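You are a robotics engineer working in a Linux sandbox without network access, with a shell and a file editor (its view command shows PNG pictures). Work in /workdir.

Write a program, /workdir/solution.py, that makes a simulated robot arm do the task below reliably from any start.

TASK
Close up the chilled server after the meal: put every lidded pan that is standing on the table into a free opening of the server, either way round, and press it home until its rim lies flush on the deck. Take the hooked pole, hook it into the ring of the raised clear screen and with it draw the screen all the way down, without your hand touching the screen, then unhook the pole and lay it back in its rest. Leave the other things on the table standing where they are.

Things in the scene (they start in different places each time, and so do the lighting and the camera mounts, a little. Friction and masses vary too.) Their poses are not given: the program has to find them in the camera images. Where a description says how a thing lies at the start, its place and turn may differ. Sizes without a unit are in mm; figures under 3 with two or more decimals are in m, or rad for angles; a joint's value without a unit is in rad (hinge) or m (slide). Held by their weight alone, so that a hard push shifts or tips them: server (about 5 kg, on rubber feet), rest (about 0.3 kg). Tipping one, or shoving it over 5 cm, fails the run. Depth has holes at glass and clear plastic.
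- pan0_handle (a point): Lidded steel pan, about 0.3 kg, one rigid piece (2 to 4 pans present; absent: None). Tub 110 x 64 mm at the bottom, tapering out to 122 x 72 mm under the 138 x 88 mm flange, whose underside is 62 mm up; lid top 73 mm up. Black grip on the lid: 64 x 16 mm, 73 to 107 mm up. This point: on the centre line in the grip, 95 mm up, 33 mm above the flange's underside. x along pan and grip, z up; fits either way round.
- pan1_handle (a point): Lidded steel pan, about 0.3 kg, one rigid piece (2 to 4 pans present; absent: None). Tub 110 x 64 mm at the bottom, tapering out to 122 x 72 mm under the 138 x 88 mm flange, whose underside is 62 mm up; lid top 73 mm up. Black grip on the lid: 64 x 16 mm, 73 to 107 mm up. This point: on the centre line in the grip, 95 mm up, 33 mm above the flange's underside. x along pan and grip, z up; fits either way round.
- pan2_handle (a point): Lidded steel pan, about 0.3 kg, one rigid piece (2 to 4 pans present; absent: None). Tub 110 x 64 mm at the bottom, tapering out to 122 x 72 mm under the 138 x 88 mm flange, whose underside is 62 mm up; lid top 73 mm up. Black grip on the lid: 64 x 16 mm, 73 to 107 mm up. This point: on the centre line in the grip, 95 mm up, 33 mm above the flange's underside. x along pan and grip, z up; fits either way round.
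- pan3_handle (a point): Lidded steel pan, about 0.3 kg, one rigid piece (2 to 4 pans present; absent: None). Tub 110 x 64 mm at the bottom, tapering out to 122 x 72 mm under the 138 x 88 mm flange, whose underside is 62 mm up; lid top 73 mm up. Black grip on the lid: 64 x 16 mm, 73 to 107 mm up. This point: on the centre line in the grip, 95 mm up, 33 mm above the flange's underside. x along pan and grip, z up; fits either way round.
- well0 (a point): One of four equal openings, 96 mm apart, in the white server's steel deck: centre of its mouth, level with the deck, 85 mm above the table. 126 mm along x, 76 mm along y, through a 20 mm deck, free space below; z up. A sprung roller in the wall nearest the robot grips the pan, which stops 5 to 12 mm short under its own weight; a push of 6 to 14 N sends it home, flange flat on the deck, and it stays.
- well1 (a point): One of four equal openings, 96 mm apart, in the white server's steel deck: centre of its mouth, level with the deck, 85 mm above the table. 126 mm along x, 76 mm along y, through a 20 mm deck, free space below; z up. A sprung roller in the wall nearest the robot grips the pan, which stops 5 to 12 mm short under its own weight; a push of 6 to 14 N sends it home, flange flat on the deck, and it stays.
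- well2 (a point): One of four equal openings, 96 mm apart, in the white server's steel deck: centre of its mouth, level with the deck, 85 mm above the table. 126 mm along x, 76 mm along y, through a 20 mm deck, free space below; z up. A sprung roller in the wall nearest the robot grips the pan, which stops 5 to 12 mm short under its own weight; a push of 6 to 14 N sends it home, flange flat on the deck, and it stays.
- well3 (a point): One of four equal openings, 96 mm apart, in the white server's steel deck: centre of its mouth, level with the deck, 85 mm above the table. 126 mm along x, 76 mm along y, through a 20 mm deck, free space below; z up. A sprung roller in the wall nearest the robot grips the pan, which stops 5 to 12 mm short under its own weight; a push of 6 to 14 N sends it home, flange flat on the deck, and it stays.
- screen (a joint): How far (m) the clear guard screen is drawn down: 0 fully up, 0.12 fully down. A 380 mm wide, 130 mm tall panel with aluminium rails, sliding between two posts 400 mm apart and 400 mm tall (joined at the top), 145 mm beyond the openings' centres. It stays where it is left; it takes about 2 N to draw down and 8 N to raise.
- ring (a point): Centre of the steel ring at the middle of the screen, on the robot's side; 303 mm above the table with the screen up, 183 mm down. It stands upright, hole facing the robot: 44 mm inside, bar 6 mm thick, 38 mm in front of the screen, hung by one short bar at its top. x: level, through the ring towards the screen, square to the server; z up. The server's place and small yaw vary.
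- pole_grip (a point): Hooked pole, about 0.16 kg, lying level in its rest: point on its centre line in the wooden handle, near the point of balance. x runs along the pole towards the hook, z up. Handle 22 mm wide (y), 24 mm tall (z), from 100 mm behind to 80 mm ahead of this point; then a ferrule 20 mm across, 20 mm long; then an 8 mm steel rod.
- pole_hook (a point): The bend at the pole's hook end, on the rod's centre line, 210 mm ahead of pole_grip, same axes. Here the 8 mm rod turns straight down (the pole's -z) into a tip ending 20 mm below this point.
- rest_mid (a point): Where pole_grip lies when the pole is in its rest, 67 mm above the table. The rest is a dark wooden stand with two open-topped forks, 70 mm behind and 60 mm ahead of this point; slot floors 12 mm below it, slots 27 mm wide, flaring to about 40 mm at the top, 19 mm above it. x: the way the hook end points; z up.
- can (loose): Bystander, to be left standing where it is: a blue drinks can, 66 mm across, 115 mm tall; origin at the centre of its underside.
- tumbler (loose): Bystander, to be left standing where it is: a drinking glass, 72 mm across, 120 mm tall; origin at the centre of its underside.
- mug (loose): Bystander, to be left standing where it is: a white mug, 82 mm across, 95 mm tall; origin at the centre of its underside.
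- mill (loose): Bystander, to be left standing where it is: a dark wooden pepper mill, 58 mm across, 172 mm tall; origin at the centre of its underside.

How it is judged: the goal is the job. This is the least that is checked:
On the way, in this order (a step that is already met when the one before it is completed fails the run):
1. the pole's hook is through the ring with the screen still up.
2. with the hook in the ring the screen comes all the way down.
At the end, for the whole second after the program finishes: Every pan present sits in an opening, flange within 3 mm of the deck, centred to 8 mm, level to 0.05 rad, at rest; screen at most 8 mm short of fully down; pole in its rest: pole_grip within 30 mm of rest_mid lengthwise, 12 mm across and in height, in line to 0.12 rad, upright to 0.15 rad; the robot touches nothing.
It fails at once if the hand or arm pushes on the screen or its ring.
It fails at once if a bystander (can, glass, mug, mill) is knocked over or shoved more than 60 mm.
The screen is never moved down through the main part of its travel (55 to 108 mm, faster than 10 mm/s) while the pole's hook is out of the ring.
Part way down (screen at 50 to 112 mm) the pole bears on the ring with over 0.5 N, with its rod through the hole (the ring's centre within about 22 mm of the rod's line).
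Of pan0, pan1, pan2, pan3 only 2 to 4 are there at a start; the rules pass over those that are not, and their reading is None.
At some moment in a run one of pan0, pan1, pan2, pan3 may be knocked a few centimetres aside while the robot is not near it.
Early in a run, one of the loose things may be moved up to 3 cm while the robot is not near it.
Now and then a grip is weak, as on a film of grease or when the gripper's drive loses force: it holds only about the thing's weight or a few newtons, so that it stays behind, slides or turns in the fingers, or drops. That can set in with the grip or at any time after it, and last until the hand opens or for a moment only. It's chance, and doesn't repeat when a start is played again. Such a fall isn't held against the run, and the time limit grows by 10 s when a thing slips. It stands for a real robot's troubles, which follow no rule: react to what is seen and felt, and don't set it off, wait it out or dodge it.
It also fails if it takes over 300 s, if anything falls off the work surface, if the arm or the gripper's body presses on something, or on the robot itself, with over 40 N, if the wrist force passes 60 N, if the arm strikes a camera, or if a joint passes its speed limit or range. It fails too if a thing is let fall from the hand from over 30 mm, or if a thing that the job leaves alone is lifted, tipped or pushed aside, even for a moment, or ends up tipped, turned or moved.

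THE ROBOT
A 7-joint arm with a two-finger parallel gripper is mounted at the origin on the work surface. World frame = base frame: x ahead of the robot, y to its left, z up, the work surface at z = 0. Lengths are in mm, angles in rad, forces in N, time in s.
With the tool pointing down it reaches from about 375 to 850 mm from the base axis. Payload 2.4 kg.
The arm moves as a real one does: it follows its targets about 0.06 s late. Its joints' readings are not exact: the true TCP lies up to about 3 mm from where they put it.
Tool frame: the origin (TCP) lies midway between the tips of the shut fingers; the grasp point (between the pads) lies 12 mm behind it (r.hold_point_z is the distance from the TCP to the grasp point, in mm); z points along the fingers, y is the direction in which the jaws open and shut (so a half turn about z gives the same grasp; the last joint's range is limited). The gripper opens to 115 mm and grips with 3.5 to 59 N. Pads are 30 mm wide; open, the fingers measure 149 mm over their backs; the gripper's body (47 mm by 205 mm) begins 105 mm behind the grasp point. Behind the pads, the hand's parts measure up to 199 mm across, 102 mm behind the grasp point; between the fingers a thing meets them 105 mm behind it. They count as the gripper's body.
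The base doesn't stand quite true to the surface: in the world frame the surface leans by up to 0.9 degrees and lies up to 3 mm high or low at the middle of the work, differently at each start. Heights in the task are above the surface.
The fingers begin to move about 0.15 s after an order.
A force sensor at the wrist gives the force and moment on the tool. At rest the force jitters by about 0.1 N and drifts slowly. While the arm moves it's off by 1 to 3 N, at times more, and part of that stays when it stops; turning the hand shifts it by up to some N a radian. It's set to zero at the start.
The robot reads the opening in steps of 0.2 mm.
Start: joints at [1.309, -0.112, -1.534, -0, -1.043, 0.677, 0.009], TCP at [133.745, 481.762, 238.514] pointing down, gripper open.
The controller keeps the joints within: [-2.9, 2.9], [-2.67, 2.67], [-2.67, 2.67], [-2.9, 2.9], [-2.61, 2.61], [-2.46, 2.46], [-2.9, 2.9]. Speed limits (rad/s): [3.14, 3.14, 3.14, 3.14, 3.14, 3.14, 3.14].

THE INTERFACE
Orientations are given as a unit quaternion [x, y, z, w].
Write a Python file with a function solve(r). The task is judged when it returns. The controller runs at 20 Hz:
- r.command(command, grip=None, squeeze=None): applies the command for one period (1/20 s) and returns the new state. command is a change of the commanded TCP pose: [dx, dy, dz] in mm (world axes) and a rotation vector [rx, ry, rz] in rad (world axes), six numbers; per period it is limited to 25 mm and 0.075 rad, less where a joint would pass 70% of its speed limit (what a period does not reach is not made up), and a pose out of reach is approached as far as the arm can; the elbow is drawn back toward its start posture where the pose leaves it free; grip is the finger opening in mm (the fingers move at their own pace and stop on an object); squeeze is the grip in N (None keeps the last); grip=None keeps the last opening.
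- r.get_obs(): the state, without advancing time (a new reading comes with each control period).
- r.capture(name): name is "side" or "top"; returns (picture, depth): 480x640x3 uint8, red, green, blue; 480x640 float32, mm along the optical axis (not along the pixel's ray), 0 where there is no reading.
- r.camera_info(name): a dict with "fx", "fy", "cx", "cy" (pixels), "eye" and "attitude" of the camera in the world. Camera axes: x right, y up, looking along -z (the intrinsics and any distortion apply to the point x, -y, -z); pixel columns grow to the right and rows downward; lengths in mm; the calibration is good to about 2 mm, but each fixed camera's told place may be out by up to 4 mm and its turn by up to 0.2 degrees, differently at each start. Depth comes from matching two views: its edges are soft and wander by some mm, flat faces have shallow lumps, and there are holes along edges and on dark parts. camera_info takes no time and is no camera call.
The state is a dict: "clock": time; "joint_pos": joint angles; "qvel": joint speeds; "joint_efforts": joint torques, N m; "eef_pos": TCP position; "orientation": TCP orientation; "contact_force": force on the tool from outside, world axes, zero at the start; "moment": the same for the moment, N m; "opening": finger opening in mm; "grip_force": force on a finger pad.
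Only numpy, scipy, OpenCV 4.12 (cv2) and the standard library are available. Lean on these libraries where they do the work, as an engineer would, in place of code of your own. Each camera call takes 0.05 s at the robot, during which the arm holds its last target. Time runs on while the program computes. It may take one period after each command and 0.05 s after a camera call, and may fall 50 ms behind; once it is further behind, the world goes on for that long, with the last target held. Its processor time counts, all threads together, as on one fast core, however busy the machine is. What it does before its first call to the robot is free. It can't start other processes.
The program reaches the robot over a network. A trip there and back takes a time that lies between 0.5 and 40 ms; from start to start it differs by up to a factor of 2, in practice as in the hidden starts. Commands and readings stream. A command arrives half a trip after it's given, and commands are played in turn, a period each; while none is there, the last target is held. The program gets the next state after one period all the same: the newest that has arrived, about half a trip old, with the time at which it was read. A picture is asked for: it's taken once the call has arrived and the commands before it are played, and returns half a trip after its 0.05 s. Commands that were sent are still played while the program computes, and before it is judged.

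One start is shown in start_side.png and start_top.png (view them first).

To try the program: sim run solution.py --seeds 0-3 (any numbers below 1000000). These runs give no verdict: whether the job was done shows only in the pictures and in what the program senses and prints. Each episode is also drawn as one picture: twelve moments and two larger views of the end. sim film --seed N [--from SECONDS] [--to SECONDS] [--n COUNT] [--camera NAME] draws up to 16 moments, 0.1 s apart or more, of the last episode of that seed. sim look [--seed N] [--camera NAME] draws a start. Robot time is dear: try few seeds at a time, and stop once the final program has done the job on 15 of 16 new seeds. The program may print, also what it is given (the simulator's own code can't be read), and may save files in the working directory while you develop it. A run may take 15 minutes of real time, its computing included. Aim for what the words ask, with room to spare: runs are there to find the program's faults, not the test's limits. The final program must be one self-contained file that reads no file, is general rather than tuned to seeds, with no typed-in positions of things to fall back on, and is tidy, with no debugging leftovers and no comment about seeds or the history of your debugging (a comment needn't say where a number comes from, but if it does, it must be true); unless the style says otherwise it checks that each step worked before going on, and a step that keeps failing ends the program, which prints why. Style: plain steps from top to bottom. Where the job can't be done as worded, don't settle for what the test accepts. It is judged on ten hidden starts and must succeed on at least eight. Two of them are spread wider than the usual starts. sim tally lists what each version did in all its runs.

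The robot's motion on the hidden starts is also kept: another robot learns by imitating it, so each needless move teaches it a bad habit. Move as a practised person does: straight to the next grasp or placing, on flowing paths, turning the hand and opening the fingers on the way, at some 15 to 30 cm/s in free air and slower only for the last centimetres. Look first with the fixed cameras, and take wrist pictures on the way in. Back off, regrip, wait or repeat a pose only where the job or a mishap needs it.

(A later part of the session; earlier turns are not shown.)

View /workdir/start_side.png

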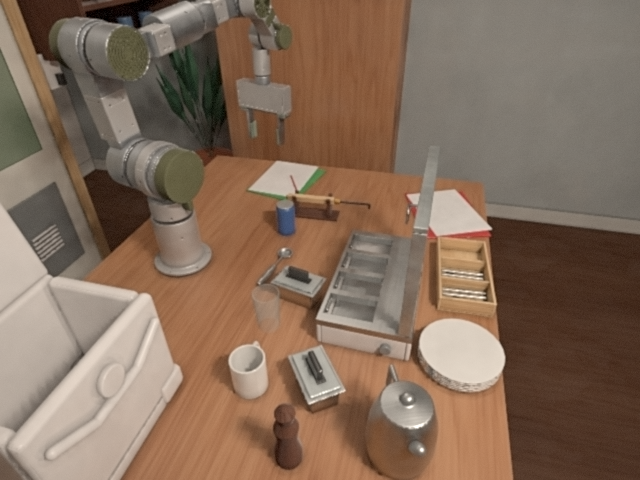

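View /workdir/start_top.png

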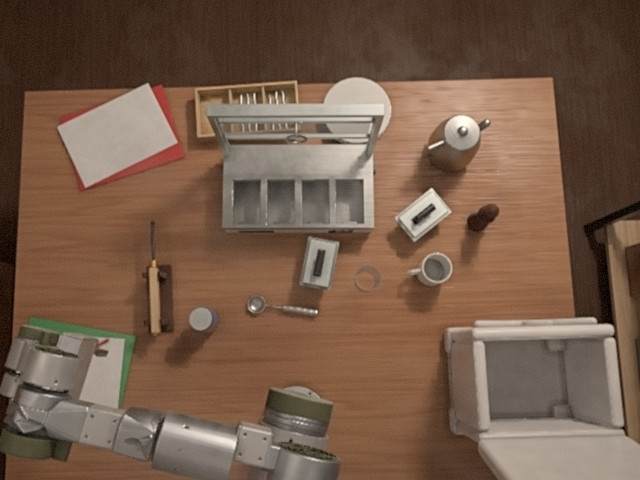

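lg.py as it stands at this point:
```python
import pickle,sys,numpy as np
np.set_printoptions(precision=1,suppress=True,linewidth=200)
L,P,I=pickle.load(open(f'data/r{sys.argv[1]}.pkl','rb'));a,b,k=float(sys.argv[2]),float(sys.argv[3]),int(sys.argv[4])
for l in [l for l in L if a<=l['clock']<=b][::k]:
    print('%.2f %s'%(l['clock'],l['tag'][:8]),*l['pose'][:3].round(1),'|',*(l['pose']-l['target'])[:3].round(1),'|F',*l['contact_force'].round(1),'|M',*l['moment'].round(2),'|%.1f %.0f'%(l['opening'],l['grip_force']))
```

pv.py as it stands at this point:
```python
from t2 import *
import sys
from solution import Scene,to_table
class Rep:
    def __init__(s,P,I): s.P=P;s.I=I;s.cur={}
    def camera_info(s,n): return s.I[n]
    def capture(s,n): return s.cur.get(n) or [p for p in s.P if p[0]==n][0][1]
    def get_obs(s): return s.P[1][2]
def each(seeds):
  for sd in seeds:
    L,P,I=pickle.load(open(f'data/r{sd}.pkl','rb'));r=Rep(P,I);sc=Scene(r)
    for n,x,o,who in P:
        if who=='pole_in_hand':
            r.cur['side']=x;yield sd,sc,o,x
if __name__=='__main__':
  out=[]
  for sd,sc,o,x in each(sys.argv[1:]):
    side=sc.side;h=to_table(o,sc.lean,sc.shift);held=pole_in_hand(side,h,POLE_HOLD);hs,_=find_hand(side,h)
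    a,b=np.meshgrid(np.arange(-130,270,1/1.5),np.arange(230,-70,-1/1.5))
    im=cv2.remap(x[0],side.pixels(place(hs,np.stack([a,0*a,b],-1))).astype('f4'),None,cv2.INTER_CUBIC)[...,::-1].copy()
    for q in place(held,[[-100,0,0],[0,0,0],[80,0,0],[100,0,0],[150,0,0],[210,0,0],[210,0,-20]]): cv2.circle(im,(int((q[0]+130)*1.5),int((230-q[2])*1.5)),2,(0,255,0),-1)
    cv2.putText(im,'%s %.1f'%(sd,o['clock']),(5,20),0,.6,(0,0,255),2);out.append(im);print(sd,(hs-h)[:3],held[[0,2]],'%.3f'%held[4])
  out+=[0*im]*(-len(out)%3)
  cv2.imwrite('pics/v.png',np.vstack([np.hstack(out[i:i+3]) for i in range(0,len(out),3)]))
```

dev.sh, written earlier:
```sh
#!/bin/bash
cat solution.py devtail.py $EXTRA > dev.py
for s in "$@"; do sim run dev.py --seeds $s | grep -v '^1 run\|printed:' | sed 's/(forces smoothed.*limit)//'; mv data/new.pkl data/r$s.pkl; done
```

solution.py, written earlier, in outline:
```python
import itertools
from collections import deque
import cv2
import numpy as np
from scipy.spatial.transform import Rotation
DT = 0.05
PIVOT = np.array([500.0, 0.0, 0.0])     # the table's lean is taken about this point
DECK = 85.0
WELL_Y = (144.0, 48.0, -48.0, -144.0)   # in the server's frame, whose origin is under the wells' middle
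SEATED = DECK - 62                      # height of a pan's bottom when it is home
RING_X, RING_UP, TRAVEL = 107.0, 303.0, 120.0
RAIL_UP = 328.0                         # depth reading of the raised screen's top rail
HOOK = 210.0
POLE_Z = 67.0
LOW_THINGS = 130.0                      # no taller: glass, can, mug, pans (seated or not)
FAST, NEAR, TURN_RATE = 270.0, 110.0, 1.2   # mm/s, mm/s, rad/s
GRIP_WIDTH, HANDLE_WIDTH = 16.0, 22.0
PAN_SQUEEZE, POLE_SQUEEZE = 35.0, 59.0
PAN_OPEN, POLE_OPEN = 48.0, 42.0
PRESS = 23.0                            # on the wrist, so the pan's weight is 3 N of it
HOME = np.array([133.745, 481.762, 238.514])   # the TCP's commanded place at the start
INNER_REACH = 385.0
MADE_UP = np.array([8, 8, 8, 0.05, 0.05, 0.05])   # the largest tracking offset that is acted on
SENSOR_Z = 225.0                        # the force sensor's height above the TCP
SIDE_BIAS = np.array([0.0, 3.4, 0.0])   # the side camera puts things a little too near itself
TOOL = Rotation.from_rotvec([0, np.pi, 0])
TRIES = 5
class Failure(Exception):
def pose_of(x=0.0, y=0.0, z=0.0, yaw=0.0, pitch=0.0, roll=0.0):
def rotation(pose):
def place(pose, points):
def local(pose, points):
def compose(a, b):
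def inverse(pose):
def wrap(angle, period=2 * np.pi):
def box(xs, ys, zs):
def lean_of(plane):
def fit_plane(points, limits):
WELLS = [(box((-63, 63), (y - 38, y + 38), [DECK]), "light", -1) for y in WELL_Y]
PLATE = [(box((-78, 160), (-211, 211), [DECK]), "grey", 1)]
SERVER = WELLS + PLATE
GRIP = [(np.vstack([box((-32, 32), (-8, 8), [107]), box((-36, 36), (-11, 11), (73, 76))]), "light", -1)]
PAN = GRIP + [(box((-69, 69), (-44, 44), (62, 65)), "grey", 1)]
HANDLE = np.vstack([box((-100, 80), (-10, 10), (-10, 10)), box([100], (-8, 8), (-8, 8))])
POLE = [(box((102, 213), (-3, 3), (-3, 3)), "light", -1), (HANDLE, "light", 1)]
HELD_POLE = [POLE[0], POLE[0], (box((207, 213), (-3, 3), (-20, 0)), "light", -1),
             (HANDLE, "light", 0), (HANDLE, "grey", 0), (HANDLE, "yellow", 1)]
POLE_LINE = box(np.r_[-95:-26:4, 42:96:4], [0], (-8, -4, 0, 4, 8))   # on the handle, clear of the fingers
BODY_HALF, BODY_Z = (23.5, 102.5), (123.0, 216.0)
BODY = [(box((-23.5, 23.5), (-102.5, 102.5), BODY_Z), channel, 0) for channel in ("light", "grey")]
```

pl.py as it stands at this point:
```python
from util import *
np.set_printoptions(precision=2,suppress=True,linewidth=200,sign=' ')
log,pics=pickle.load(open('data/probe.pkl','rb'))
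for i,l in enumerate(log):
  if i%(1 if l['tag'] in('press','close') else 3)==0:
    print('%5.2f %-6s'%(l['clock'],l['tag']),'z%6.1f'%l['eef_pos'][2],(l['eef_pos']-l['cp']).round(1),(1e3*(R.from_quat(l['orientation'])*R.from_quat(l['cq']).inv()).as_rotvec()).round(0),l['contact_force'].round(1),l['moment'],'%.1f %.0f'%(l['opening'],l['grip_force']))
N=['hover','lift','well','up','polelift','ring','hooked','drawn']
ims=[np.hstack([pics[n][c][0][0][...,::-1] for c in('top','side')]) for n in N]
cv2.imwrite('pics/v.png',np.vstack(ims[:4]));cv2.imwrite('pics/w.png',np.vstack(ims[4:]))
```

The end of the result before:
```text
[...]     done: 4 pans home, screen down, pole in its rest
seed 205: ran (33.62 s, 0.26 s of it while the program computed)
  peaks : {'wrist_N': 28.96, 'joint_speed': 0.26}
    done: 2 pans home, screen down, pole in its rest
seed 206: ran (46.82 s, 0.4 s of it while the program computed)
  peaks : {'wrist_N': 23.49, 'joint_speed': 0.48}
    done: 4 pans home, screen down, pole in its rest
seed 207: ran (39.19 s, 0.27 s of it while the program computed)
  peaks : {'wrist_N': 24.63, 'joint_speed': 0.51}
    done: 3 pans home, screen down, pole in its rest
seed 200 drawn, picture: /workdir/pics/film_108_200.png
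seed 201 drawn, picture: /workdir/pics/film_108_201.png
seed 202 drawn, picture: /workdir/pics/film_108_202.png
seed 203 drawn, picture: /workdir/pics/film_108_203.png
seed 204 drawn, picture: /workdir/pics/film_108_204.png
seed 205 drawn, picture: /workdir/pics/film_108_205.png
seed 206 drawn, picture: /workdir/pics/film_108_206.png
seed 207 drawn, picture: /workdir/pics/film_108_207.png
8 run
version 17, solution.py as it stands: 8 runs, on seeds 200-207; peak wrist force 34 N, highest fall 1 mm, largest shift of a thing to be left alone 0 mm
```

```bash
cd /workdir && sim film --seed 200 --from 26 --to 54 --n 16 --camera side; sim run solution.py --seeds 208-215 | sed 's/(forces smoothed.*limit)//' | grep -v 'printed:'; sim tally | tail -1
```

```text
picture: /workdir/pics/part_35_200.png
seed 208: ran (41.87 s, 0.23 s of it while the program computed)
  peaks : {'wrist_N': 24.24, 'joint_speed': 0.38}
    done: 3 pans home, screen down, pole in its rest
seed 209: ran (42.43 s, 0.23 s of it while the program computed)
  peaks : {'wrist_N': 31.63, 'joint_speed': 0.5}
    a pan has been moved
    the grip is weak: gripping again
    done: 3 pans home, screen down, pole in its rest
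seed 210: ran (48.13 s, 0.29 s of it while the program computed)
  peaks : {'wrist_N': 28.88, 'joint_speed': 0.54}
    done: 4 pans home, screen down, pole in its rest
seed 211: ran (42.33 s, 0.28 s of it while the program computed)
  peaks : {'wrist_N': 25.4, 'joint_speed': 0.3}
    the pan met the rim: moving it over
    the grip is weak: gripping again
    done: 3 pans home, screen down, pole in its rest
seed 212: ran (16.97 s, 0.23 s of it while the program computed)
  peaks : {'wrist_N': 18.66, 'joint_speed': 0.52}
    the pan met the rim: moving it over
    the pan met the rim: moving it over
    the pan met the rim: moving it over
    the pan met the rim: moving it over
    the pan met the rim: moving it over
    the pan met the rim: moving it over
    the pan met the rim: moving it over
    stopped: a pan does not go into its opening
seed 213: ran (41.31 s, 0.21 s of it while the program computed)
  peaks : {'wrist_N': 23.0, 'joint_speed': 0.51}
    a pan has been moved
    done: 3 pans home, screen down, pole in its rest
seed 214: ran (52.4 s, 0.29 s of it while the program computed)
  peaks : {'wrist_N': 27.79, 'joint_speed': 0.54}
    the grip is weak: gripping again
    pole: slipping
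    pole: the pull broke off
    done: 3 pans home, screen down, pole in its rest
seed 215: ran (38.37 s, 0.2 s of it while the program computed)
  peaks : {'wrist_N': 31.24, 'joint_speed': 0.44}
    the grip is weak: gripping again
    the grip is weak: gripping again
    done: 2 pans home, screen down, pole in its rest
seed 208 drawn, picture: /workdir/pics/film_116_208.png
seed 209 drawn, picture: /workdir/pics/film_116_209.png
seed 210 drawn, picture: /workdir/pics/film_116_210.png
seed 211 drawn, picture: /workdir/pics/film_116_211.png
seed 212 drawn, picture: /workdir/pics/film_116_212.png
seed 213 drawn, picture: /workdir/pics/film_116_213.png
seed 214 drawn, picture: /workdir/pics/film_116_214.png
seed 215 drawn, picture: /workdir/pics/film_116_215.png
8 run
version 17, solution.py as it stands: 16 runs, on seeds 200-215; peak wrist force 34 N, highest fall 1 mm, largest shift of a thing to be left alone 0 mm
```

View /workdir/pics/film_116_212.png

View /workdir/pics/part_35_200.png

```bash
cd /workdir && sim film --seed 212 --from 4 --to 9 --n 4 --camera side;  sim film --seed 214 --from 26 --to 50 --n 16 --camera side
```

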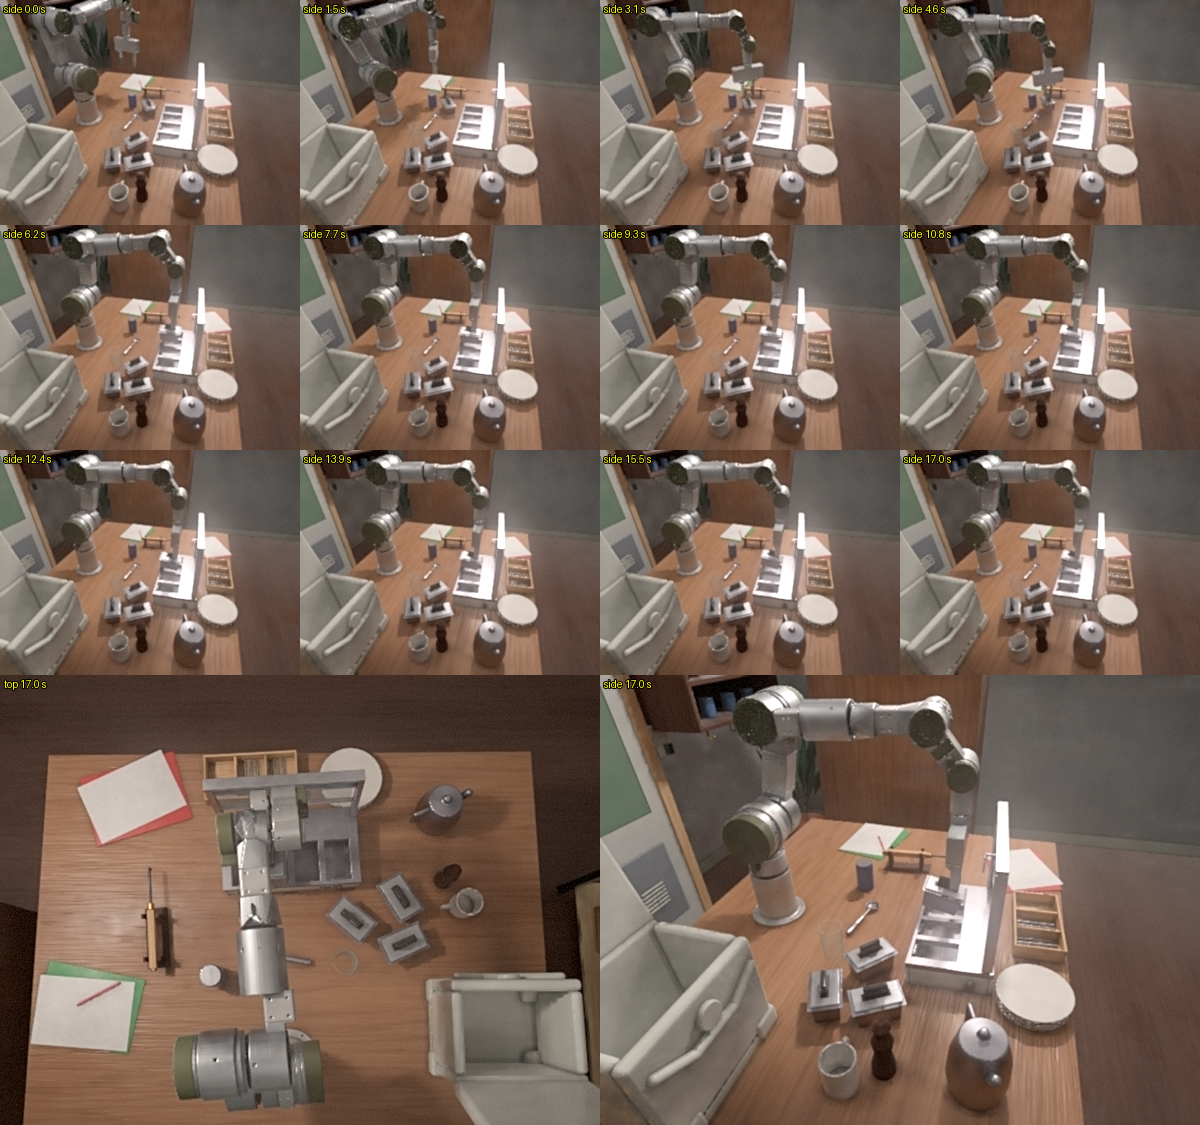

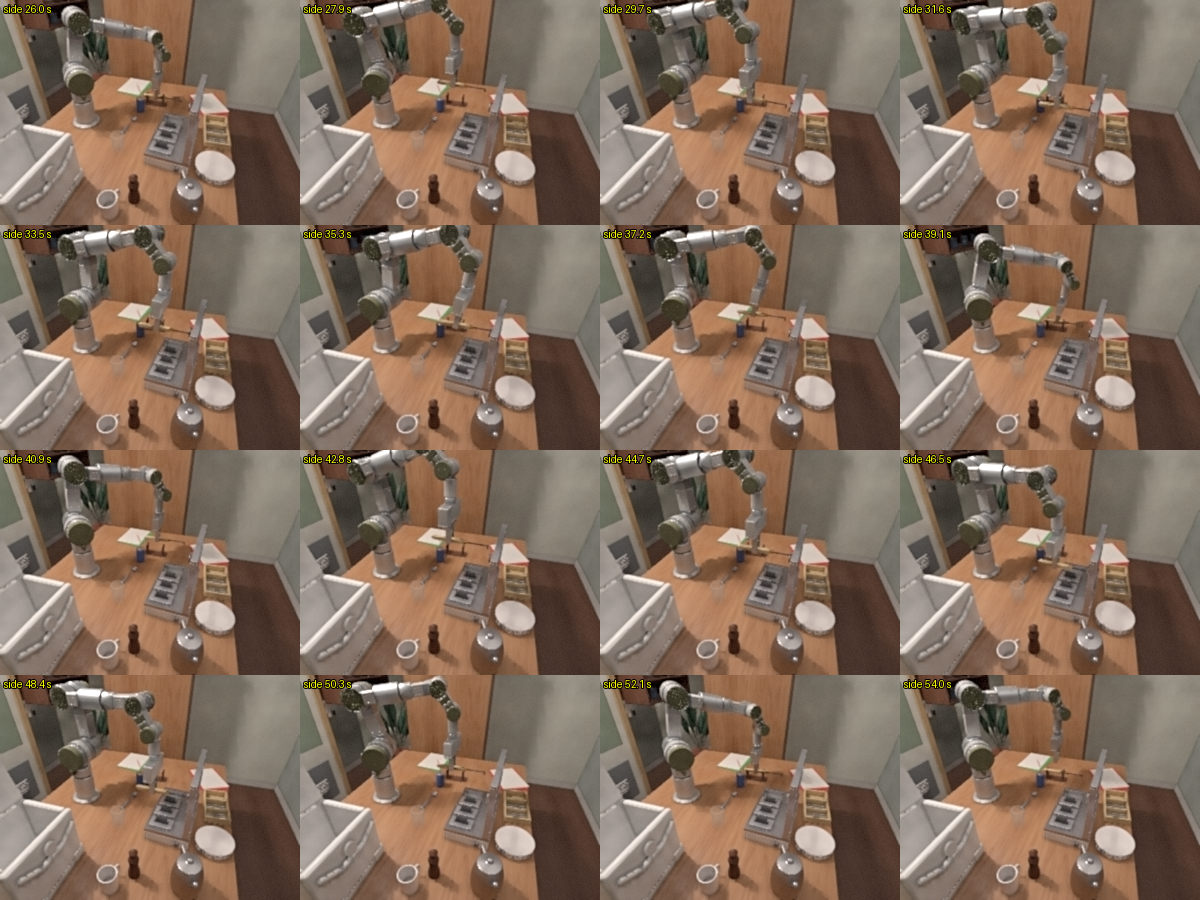

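```text
picture: /workdir/pics/part_36_212.png
picture: /workdir/pics/part_37_214.png
```

```bash
cd /workdir && python3 - <<'E'
import subprocess,cv2,numpy as np
o=[]
ts=[3.6,4.4,5.2,6,6.6,7.2,7.8,8.6,9.4,10.8,12.4,16]
for a,b in zip(ts[::2],ts[1::2]):
    p=subprocess.run(f'sim film --seed 212 --from {a} --to {b} --n 2 --camera side',shell=True,capture_output=True,text=True).stdout.split()[-1]
    im=cv2.imread(p)
    for t,q in((a,im[:,:600]),(b,im[:,600:])):
        q=cv2.resize(q[160:270,275:405],None,fx=3,fy=3,interpolation=2);cv2.putText(q,str(t),(3,15),0,.5,(0,255,255),1);o.append(q)
cv2.imwrite('pics/w.png',np.vstack([np.hstack(o[i:i+4]) for i in (0,4,8)]))
E
./dev.sh 212; python3 lg.py 212 5.5 9 1
```

View /workdir/pics/w.png

```text
seed 212: ran (16.77 s, 0.42 s of it while the program computed)
  peaks : {'wrist_N': 18.04, 'joint_speed': 0.52}
    7.2 lower_into_well (('rim', array([-87.4 ,  -8.89,   0.  ])), array([ 3.2,  1.2, 62.5]))
    7.2 the pan met the rim: moving it over
    8.6 lower_into_well (('rim', array([-72.81, -23.66,   0.  ])), array([ 6.5,  0.8, 59.9]))
    8.6 the pan met the rim: moving it over
    10.0 lower_into_well (('rim', array([-81.24, -24.63,   0.  ])), array([11.8,  5.4, 57.2]))
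    10.0 the pan met the rim: moving it over
    11.2 lower_into_well (('rim', array([40.76, 52.45,  0.  ])), array([14.2,  9.7, 66. ]))
    11.2 the pan met the rim: moving it over
    12.7 lower_into_well (('rim', array([-84.86,  -6.95,   0.  ])), array([13.1,  5.5, 55. ]))
    12.7 the pan met the rim: moving it over
    14.1 lower_into_well (('rim', array([-81.1 , -29.25,   0.  ])), array([16.4,  5.7, 52.3]))
    14.1 the pan met the rim: moving it over
    15.4 lower_into_well (('rim', array([-13.83,  32.49,   0.  ])), array([20. ,  9.4, 67. ]))
    15.4 the pan met the rim: moving it over
    15.4 stopped: a pan does not go into its opening
    15.4 final [] drop [np.float32(-5.0634766)]
    15.4 weak onsets []
seed 212 drawn, picture: /workdir/pics/film_117_212.png
5.53 carry 447.1 142.9 243.9 | -25.0 17.6 2.1 |F -0.4 -1.2 -4.1 |M -0.08 -0.03 -0.01 |15.9 35
5.58 carry 457.7 135.2 244.6 | -25.0 17.3 2.3 |F -0.1 -1.3 -3.1 |M -0.08 -0.01 -0.0 |15.9 35
5.63 carry 468.2 127.6 245.3 | -25.1 17.2 2.7 |F 0.4 -1.2 -3.9 |M -0.07 -0.01 -0.01 |15.9 35
5.68 carry 478.7 120.1 245.7 | -25.2 17.1 3.3 |F -0.4 -1.4 -5.2 |M -0.07 -0.04 -0.01 |15.9 35
5.73 carry 489.3 112.6 246.0 | -25.2 17.1 3.9 |F 0.2 -1.0 -4.7 |M -0.06 -0.03 -0.01 |15.9 35
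5.78 carry 499.9 105.2 246.0 | -25.1 17.1 4.6 |F -0.6 -1.1 -4.2 |M -0.05 -0.03 -0.01 |15.9 35
5.83 carry 510.5 97.8 245.6 | -25.2 17.2 5.2 |F 0.2 -0.2 -4.6 |M -0.05 -0.03 -0.0 |15.9 35
5.88 carry 521.1 90.4 244.9 | -25.3 17.2 5.8 |F 0.3 -0.8 -3.7 |M -0.06 -0.04 0.0 |15.9 35
5.93 carry 531.6 82.9 243.9 | -25.3 17.2 6.3 |F 0.3 -0.6 -3.4 |M -0.05 -0.04 0.0 |15.9 35
5.98 carry 542.2 75.5 242.6 | -24.8 16.8 7.2 |F -0.2 -1.1 -2.9 |M -0.06 -0.04 0.01 |15.9 35
6.03 carry 552.8 68.1 241.0 | -23.2 15.7 8.5 |F 0.4 -0.8 -2.5 |M -0.08 -0.08 0.01 |15.9 35
6.08 carry 563.3 60.7 239.0 | -20.3 13.7 10.7 |F 0.8 -1.3 -3.8 |M -0.12 -0.14 0.01 |15.9 35
6.13 carry 573.3 53.8 236.2 | -16.0 10.8 13.3 |F 0.5 -0.9 -3.6 |M -0.16 -0.21 0.01 |15.9 35
6.18 carry 581.9 47.8 232.3 | -11.1 7.4 15.7 |F 0.9 -2.0 -3.2 |M -0.17 -0.35 -0.0 |15.9 35
6.23 carry 588.5 43.0 227.1 | -6.7 4.2 17.2 |F 1.1 -2.1 -3.7 |M -0.19 -0.27 -0.0 |15.9 35
6.28 carry 591.6 39.7 220.7 | -4.4 1.5 17.0 |F -1.0 -1.7 -5.1 |M -0.14 0.14 -0.01 |15.9 35
6.33 carry 593.0 38.2 214.1 | -3.3 0.1 15.5 |F 0.6 -1.2 -4.4 |M -0.1 -0.16 -0.01 |15.9 35
6.38 carry 595.8 38.1 208.6 | -0.5 0.0 13.4 |F 1.2 -0.8 -4.1 |M -0.03 -0.27 -0.01 |15.9 35
6.43 carry 597.5 38.6 203.7 | 1.2 0.5 10.5 |F 0.3 -0.1 -4.4 |M 0.04 -0.1 -0.01 |15.9 35
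6.48 carry 596.8 38.9 199.2 | 0.5 0.8 6.9 |F -0.8 -1.1 -5.3 |M -0.07 0.06 -0.0 |15.9 35
6.53 carry 595.4 38.5 195.9 | -0.9 0.5 3.9 |F -0.6 -0.9 -4.8 |M -0.08 0.05 -0.0 |15.9 35
6.58 carry 595.1 38.4 194.3 | -1.2 0.4 2.3 |F -0.2 -0.4 -4.2 |M -0.01 -0.03 -0.01 |15.9 35
6.70 lower_in 596.0 38.7 194.2 | -0.3 0.7 3.5 |F 0.4 -0.8 -3.6 |M -0.06 -0.06 -0.0 |15.9 35
6.75 lower_in 597.5 38.6 194.8 | 1.2 0.5 6.5 |F -0.2 -0.5 -3.4 |M -0.02 0.04 -0.01 |15.9 35
6.80 lower_in 597.4 38.7 194.2 | 1.1 0.7 8.7 |F 0.1 -0.3 -2.7 |M -0.02 -0.05 -0.01 |15.9 35
6.85 lower_in 598.0 38.8 192.5 | 1.7 0.7 9.8 |F 0.7 -1.0 -3.4 |M -0.05 -0.14 -0.0 |15.9 35
6.90 lower_in 598.2 38.7 189.3 | 1.9 0.7 9.3 |F 0.3 -0.8 -4.0 |M -0.05 -0.07 -0.0 |15.9 35
6.95 lower_in 597.4 38.7 185.4 | 1.1 0.7 8.1 |F -0.2 -0.6 -4.2 |M -0.03 0.03 -0.01 |15.9 35
7.00 lower_in 596.2 38.8 181.6 | -0.1 0.7 7.1 |F -0.1 -0.6 -3.7 |M -0.05 0.02 -0.0 |15.9 35
7.05 lower_in 595.9 38.7 178.4 | -0.4 0.6 6.7 |F 0.2 -1.0 -3.7 |M -0.06 -0.05 -0.01 |15.9 35
7.10 lower_in 596.4 38.7 175.8 | 0.1 0.6 6.8 |F 0.3 -1.0 -3.8 |M -0.03 -0.07 -0.02 |15.9 35
7.15 lower_in 596.8 38.8 173.3 | 0.6 0.7 7.1 |F 0.1 -0.6 -3.7 |M -0.01 -0.06 -0.01 |15.9 35
7.20 lower_in 597.0 38.8 170.7 | 0.7 0.8 7.2 |F 1.0 0.1 6.5 |M 0.05 0.47 -0.06 |15.9 35
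7.25 halt 597.9 39.0 169.2 | 0.0 0.0 0.0 |F 1.6 0.3 8.1 |M -0.03 0.23 -0.04 |15.9 35
7.37 seat_pan 598.9 39.1 168.5 | 1.1 0.1 -0.8 |F 0.3 -0.0 -0.1 |M 0.05 0.1 -0.04 |15.9 35
7.42 seat_pan 599.3 39.0 168.4 | 1.4 -0.0 -1.3 |F 1.0 -0.2 1.6 |M -0.11 0.02 -0.01 |15.9 35
7.47 seat_pan 599.3 39.1 168.3 | 1.4 0.1 -2.3 |F 0.8 -0.6 -1.2 |M -0.02 -0.13 -0.0 |15.9 35
7.52 seat_pan 599.1 39.0 168.5 | 1.1 0.0 -3.8 |F 0.3 -0.7 -4.4 |M -0.06 -0.06 -0.01 |15.9 35
7.57 seat_pan 598.3 38.7 168.5 | 0.0 -0.2 -5.9 |F -0.3 -0.6 -5.0 |M -0.02 -0.01 -0.01 |15.9 35
7.62 seat_pan 597.3 38.5 169.3 | -1.4 -0.3 -7.7 |F -0.4 -0.6 -4.8 |M -0.04 0.07 -0.01 |15.9 35
7.67 seat_pan 597.0 38.4 171.6 | -2.3 -0.3 -7.8 |F -0.5 -0.7 -4.2 |M -0.04 0.0 -0.01 |15.9 35
7.72 seat_pan 598.1 38.3 175.0 | -1.8 -0.4 -6.5 |F -0.2 -1.1 -3.6 |M -0.04 -0.08 -0.01 |15.9 35
7.77 seat_pan 599.8 38.3 178.7 | -0.7 -0.2 -4.2 |F -0.4 -0.3 -3.4 |M -0.01 -0.07 -0.01 |15.9 35
7.82 seat_pan 601.1 38.5 182.0 | 0.2 0.1 -1.6 |F -0.2 -0.6 -3.1 |M -0.02 -0.07 -0.02 |15.9 35
7.87 seat_pan 601.9 38.6 184.5 | 0.8 0.3 0.5 |F 0.4 -0.8 -3.2 |M -0.02 -0.08 -0.01 |15.9 35
7.92 seat_pan 602.4 38.6 185.6 | 1.1 0.3 1.6 |F 0.3 -0.7 -3.7 |M -0.04 -0.07 -0.01 |15.9 35
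7.97 seat_pan 602.3 38.6 185.6 | 1.0 0.3 1.6 |F 0.4 -0.8 -4.1 |M -0.03 -0.06 -0.01 |15.9 35
8.02 hold 601.9 38.6 185.0 | 0.6 0.3 1.0 |F -0.1 -0.8 -4.3 |M -0.02 -0.02 -0.01 |15.9 35
8.07 hold 601.3 38.7 184.5 | 0.0 0.4 0.5 |F -0.1 -1.0 -4.3 |M -0.03 -0.01 -0.0 |15.9 35
8.12 lower_in 601.1 38.7 184.4 | -0.1 0.4 1.7 |F 0.1 -0.9 -3.5 |M -0.03 -0.06 -0.01 |15.9 35
8.17 lower_in 601.4 38.8 184.7 | 0.1 0.4 4.5 |F 0.3 -0.8 -3.6 |M -0.03 -0.09 -0.01 |15.9 35
8.22 lower_in 601.6 38.8 184.8 | 0.3 0.5 7.3 |F -0.2 -0.7 -3.2 |M -0.02 0.01 -0.02 |15.9 35
8.27 lower_in 601.3 38.8 184.5 | 0.0 0.5 9.7 |F -0.1 -0.8 -3.0 |M -0.04 -0.07 -0.01 |15.9 35
8.32 lower_in 601.5 38.7 182.8 | 0.2 0.4 10.8 |F 0.3 -0.0 -2.9 |M -0.03 -0.1 -0.01 |15.9 35
8.37 lower_in 601.3 38.8 179.4 | 0.0 0.5 10.1 |F -0.2 -0.1 -4.0 |M -0.03 -0.05 -0.01 |15.9 35
8.42 lower_in 600.6 38.8 175.2 | -0.7 0.5 8.7 |F -0.0 -0.5 -4.1 |M -0.03 0.0 -0.01 |15.9 35
8.47 lower_in 600.0 38.8 171.4 | -1.3 0.4 7.6 |F -0.4 -0.8 -4.1 |M -0.04 -0.02 -0.01 |15.9 35
8.52 lower_in 600.0 38.8 168.2 | -1.2 0.4 7.2 |F 0.4 -0.3 6.2 |M -0.07 0.55 -0.03 |15.9 35
8.57 halt 601.4 38.8 166.7 | 0.0 0.0 0.0 |F 1.6 -0.1 7.4 |M -0.05 0.32 -0.03 |15.9 35
8.68 seat_pan 602.6 38.8 165.9 | 1.2 0.0 -0.9 |F 0.6 -0.7 0.7 |M -0.16 -0.06 0.02 |15.9 35
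8.73 seat_pan 602.7 39.0 165.8 | 1.4 0.2 -1.4 |F 2.1 -0.8 4.3 |M -0.16 0.02 0.01 |15.9 35
8.78 seat_pan 603.0 39.0 165.5 | 1.6 0.2 -2.6 |F 1.4 -0.6 0.4 |M -0.07 -0.2 0.0 |15.9 35
8.83 seat_pan 602.7 38.9 165.8 | 1.3 0.1 -4.0 |F 1.0 -0.6 -0.9 |M -0.08 -0.16 0.01 |15.9 35
8.88 seat_pan 602.1 39.1 165.7 | 0.4 0.1 -6.5 |F 0.4 -0.5 -5.0 |M -0.01 -0.15 -0.01 |15.9 35
8.93 seat_pan 600.6 39.0 166.0 | -1.5 -0.4 -9.1 |F -1.5 -0.5 -5.0 |M -0.06 0.11 -0.01 |15.9 35
8.98 seat_pan 598.6 38.7 167.3 | -4.1 -1.3 -10.7 |F -1.0 -1.2 -4.5 |M -0.08 0.11 -0.01 |15.9 35
```

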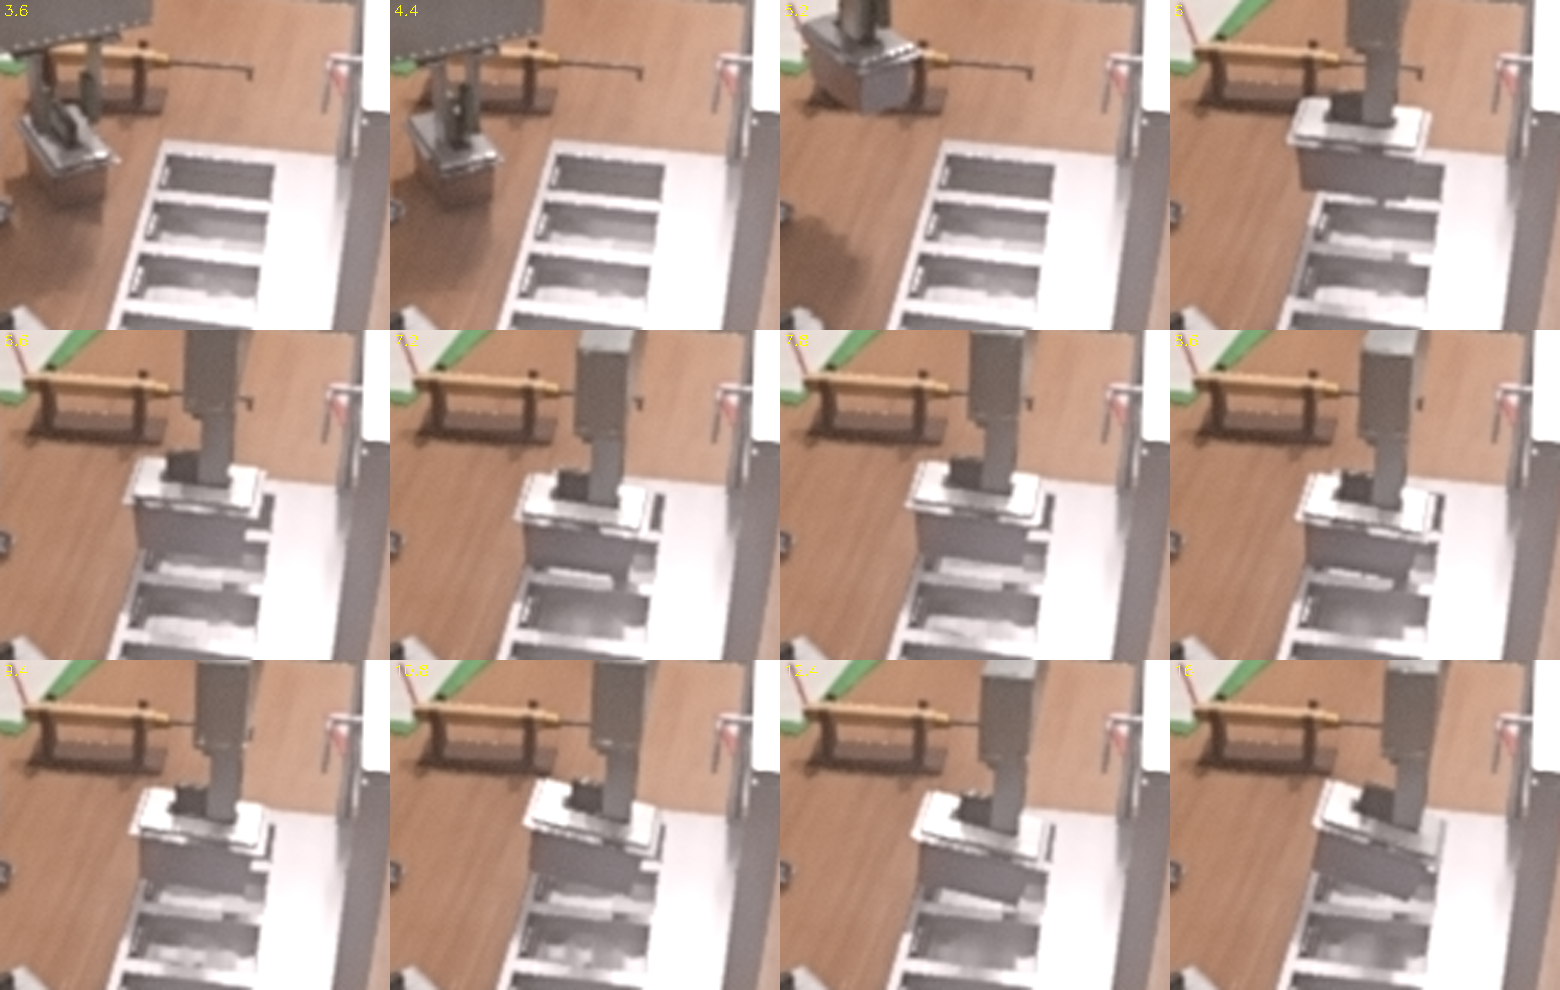

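```bash
cd /workdir && cat > d212.py <<'E'
from pv import *
import solution as S
np.set_printoptions(precision=2,suppress=True,linewidth=200)
L,P,I=pickle.load(open('data/r212.pkl','rb'));r=Rep(P,I);sc=S.Scene(r)
print(sc.pans);pan=max(sc.pans,key=lambda p:p[1]);o=[]
for n,x,ob,who in P[:5]:
    r.cur[n]=x;c=getattr(sc,n);c.shoot();print(n,who,ob['clock'])
    a=c.fit(pan,S.PAN,56,.6);b=c.fit(a[0],S.PAN,3);print('  wide',S.local(pan,b[0][:3]),b[0][3]-pan[3],b[1],'stay',c.fit(pan,S.PAN,4.5)[1])
    print('  along',[round(float(c.fit(S.compose(pan,S.pose_of(x=d)),S.PAN,2.5)[1]),2) for d in range(-30,31,5)])
    u,v=c.pixels(pan[:3]+[0,0,70]).astype(int);im=cv2.resize(x[0][v-40:v+40,u-40:u+40,::-1],None,fx=4,fy=4,interpolation=2)
    for part in S.PAN:
        for q in (c.pixels(S.place(pan,c.outline(pan,part[0])[0]))-[u-40,v-40]+.5)*4: cv2.circle(im,tuple(q.astype(int)),1,(0,255,0))
    o.append(im)
cv2.imwrite('pics/v.png',np.hstack(o))
E
python3 d212.py
```

View /workdir/pics/v.png

```text
[array([ 490.3 , -344.46,    0.  ,   -2.61,    0.  ,    0.  ]), array([ 423.25, -194.71,    0.  ,    0.86,    0.  ,    0.  ]), array([395.8 , 178.88,   0.  ,   2.23,   0.  ,   0.  ]), array([ 351.37, -351.25,    0.  ,    1.98,    0.  ,    0.  ])]
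top __init__ 0.0583
  wide [0. 0. 0.] 0.0 0.5600352 stay 0.5600352
  along [0.26, 0.28, 0.33, 0.37, 0.47, 0.56, 0.56, 0.56, 0.44, 0.35, 0.32, 0.29, 0.26]
side __init__ 0.125
  wide [-1.97  1.64  0.  ] -0.054724637681159205 0.3780585 stay 0.37585557
  along [0.19, 0.24, 0.28, 0.32, 0.36, 0.38, 0.38, 0.37, 0.33, 0.29, 0.25, 0.23, 0.2]
side reach_for_pan 3.0667
  wide [17.55 -3.45  0.  ] -0.051594202898550545 0.38134363 stay 0.32456067
  along [0.11, 0.16, 0.21, 0.24, 0.26, 0.28, 0.3, 0.33, 0.36, 0.38, 0.38, 0.36, 0.33]
top look 4.1083
  wide [  4.15 -13.69   0.  ] -0.11282550724637685 0.0 stay 0.30647308
  along [0.09, 0.09, 0.11, 0.1, 0.12, 0.15, 0.23, 0.0, 0.0, 0.0, 0.0, 0.0, 0.0]
top seat_pan 6.65
  wide [-29.82  66.69   0.  ] 0.13157101449275332 0.13640235 stay -0.0070540593
  along [0.01, 0.02, 0.02, -0.0, 0.0, -0.01, -0.01, -0.01, -0.01, -0.01, -0.01, -0.01, -0.02]
```

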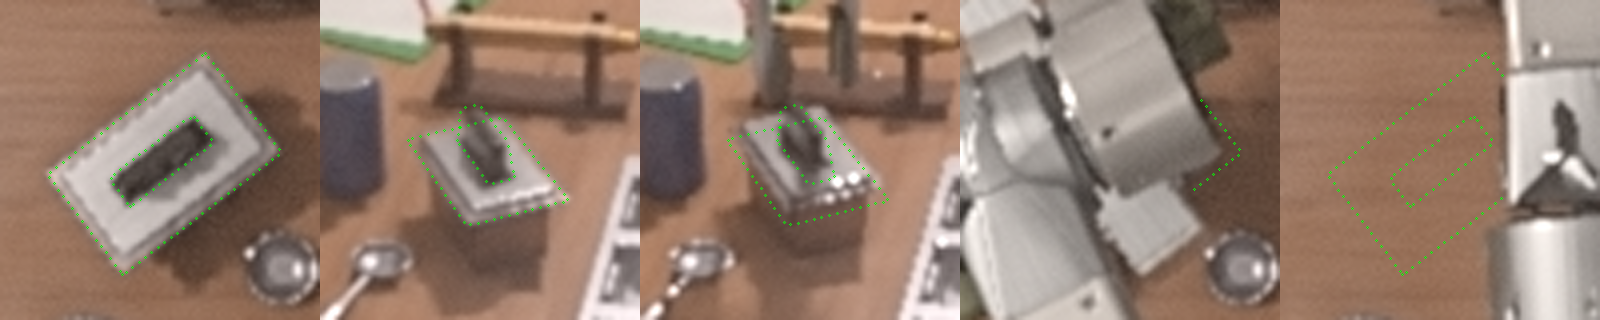

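```bash
cd /workdir && python3 - <<'E'
import cv2,numpy as np,glob
o=[]
for s in range(200,216):
    if s==212: continue
    im=cv2.imread(glob.glob(f'pics/film_1[01][86]_{s}.png')[0])[675:]
    q=np.hstack([im[60:340,110:500],im[110:390,820:1110]]);cv2.putText(q,str(s),(3,18),0,.6,(0,255,255),2);o.append(q)
o.append(0*o[0])
for n,k in(('a',0),('b',8)): cv2.imwrite(f'pics/ends_{n}.png',np.vstack([np.hstack(o[i:i+2]) for i in range(k,k+8,2)]))
E
sim tally | tail -4; grep -n -i "seed\|debug\|open(\|pickle" solution.py; wc -l solution.py
```

View /workdir/pics/ends_a.png

View /workdir/pics/ends_b.png

View /workdir/pics/part_37_214.png

```text
version 14, dev.py: 4 runs, on seeds 103,105,107,113; peak wrist force 28 N, highest fall 0 mm, largest shift of a thing to be left alone 3 mm
version 15, probe.py: 1 runs, on seeds 105; peak wrist force 2 N, highest fall 0 mm, largest shift of a thing to be left alone 0 mm
version 16, dev.py: 4 runs, on seeds 103,105,113,212; peak wrist force 30 N, highest fall 0 mm, largest shift of a thing to be left alone 0 mm
version 17, solution.py as it stands: 16 runs, on seeds 200-215; peak wrist force 34 N, highest fall 1 mm, largest shift of a thing to be left alone 0 mm
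1087 solution.py
```

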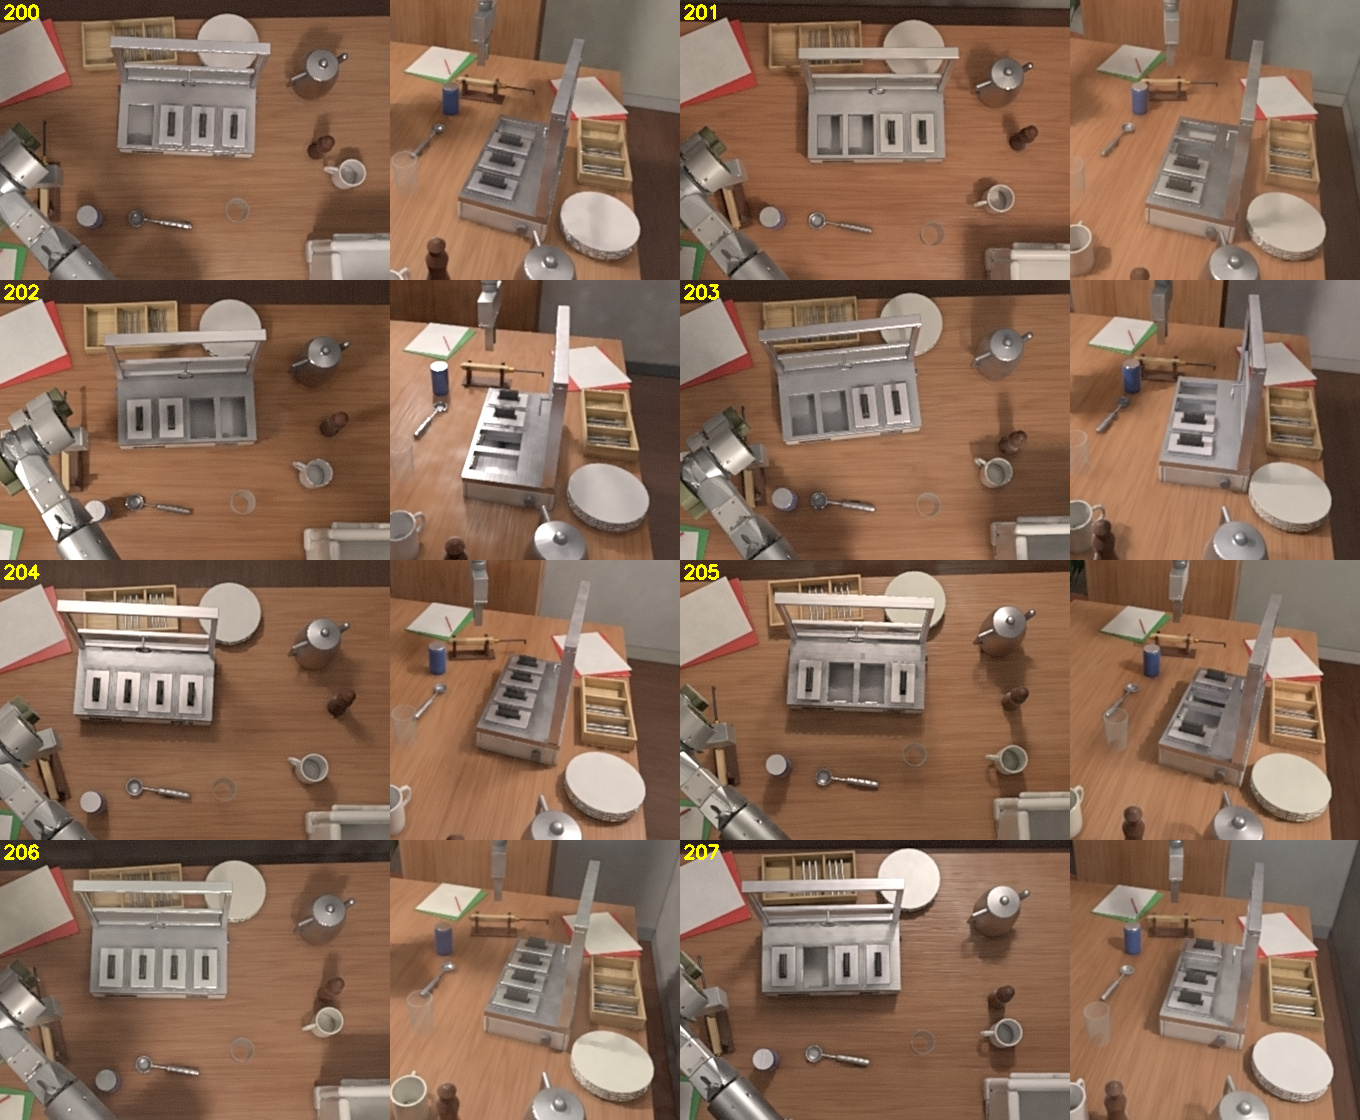

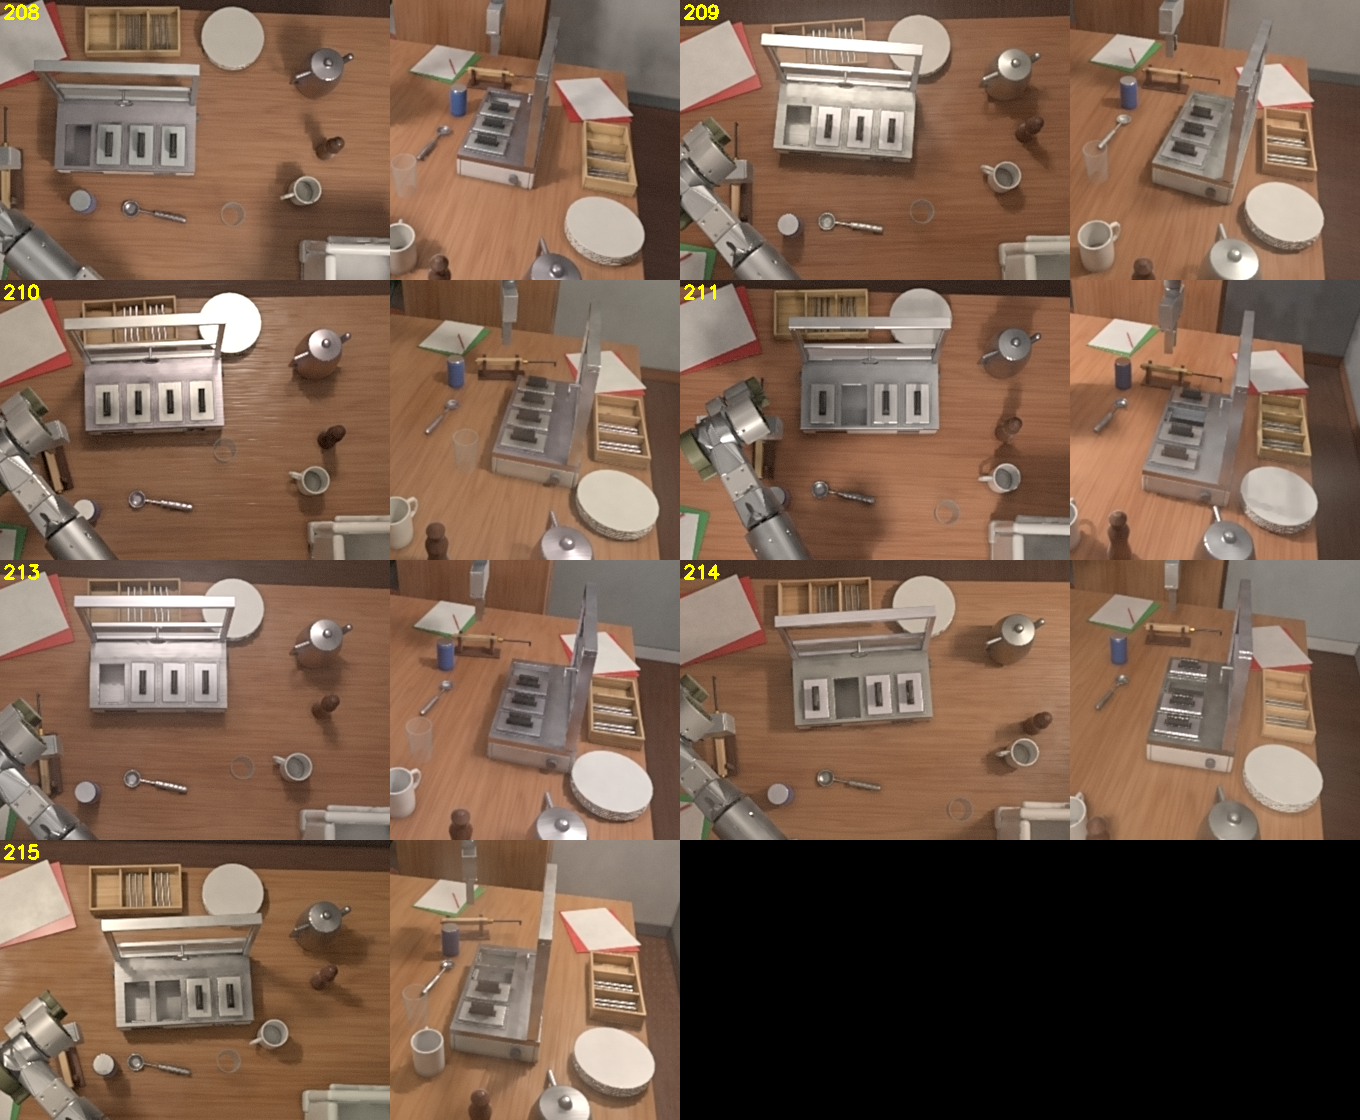

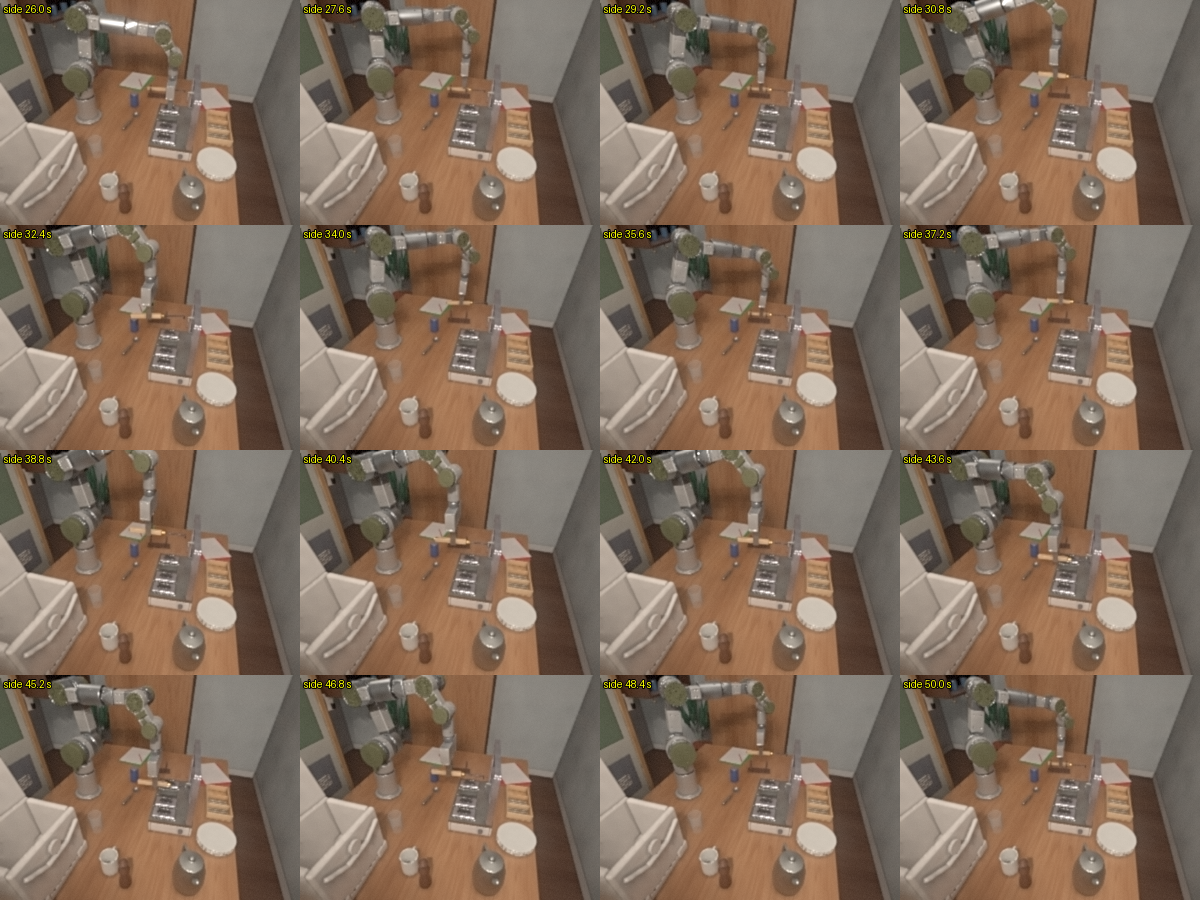

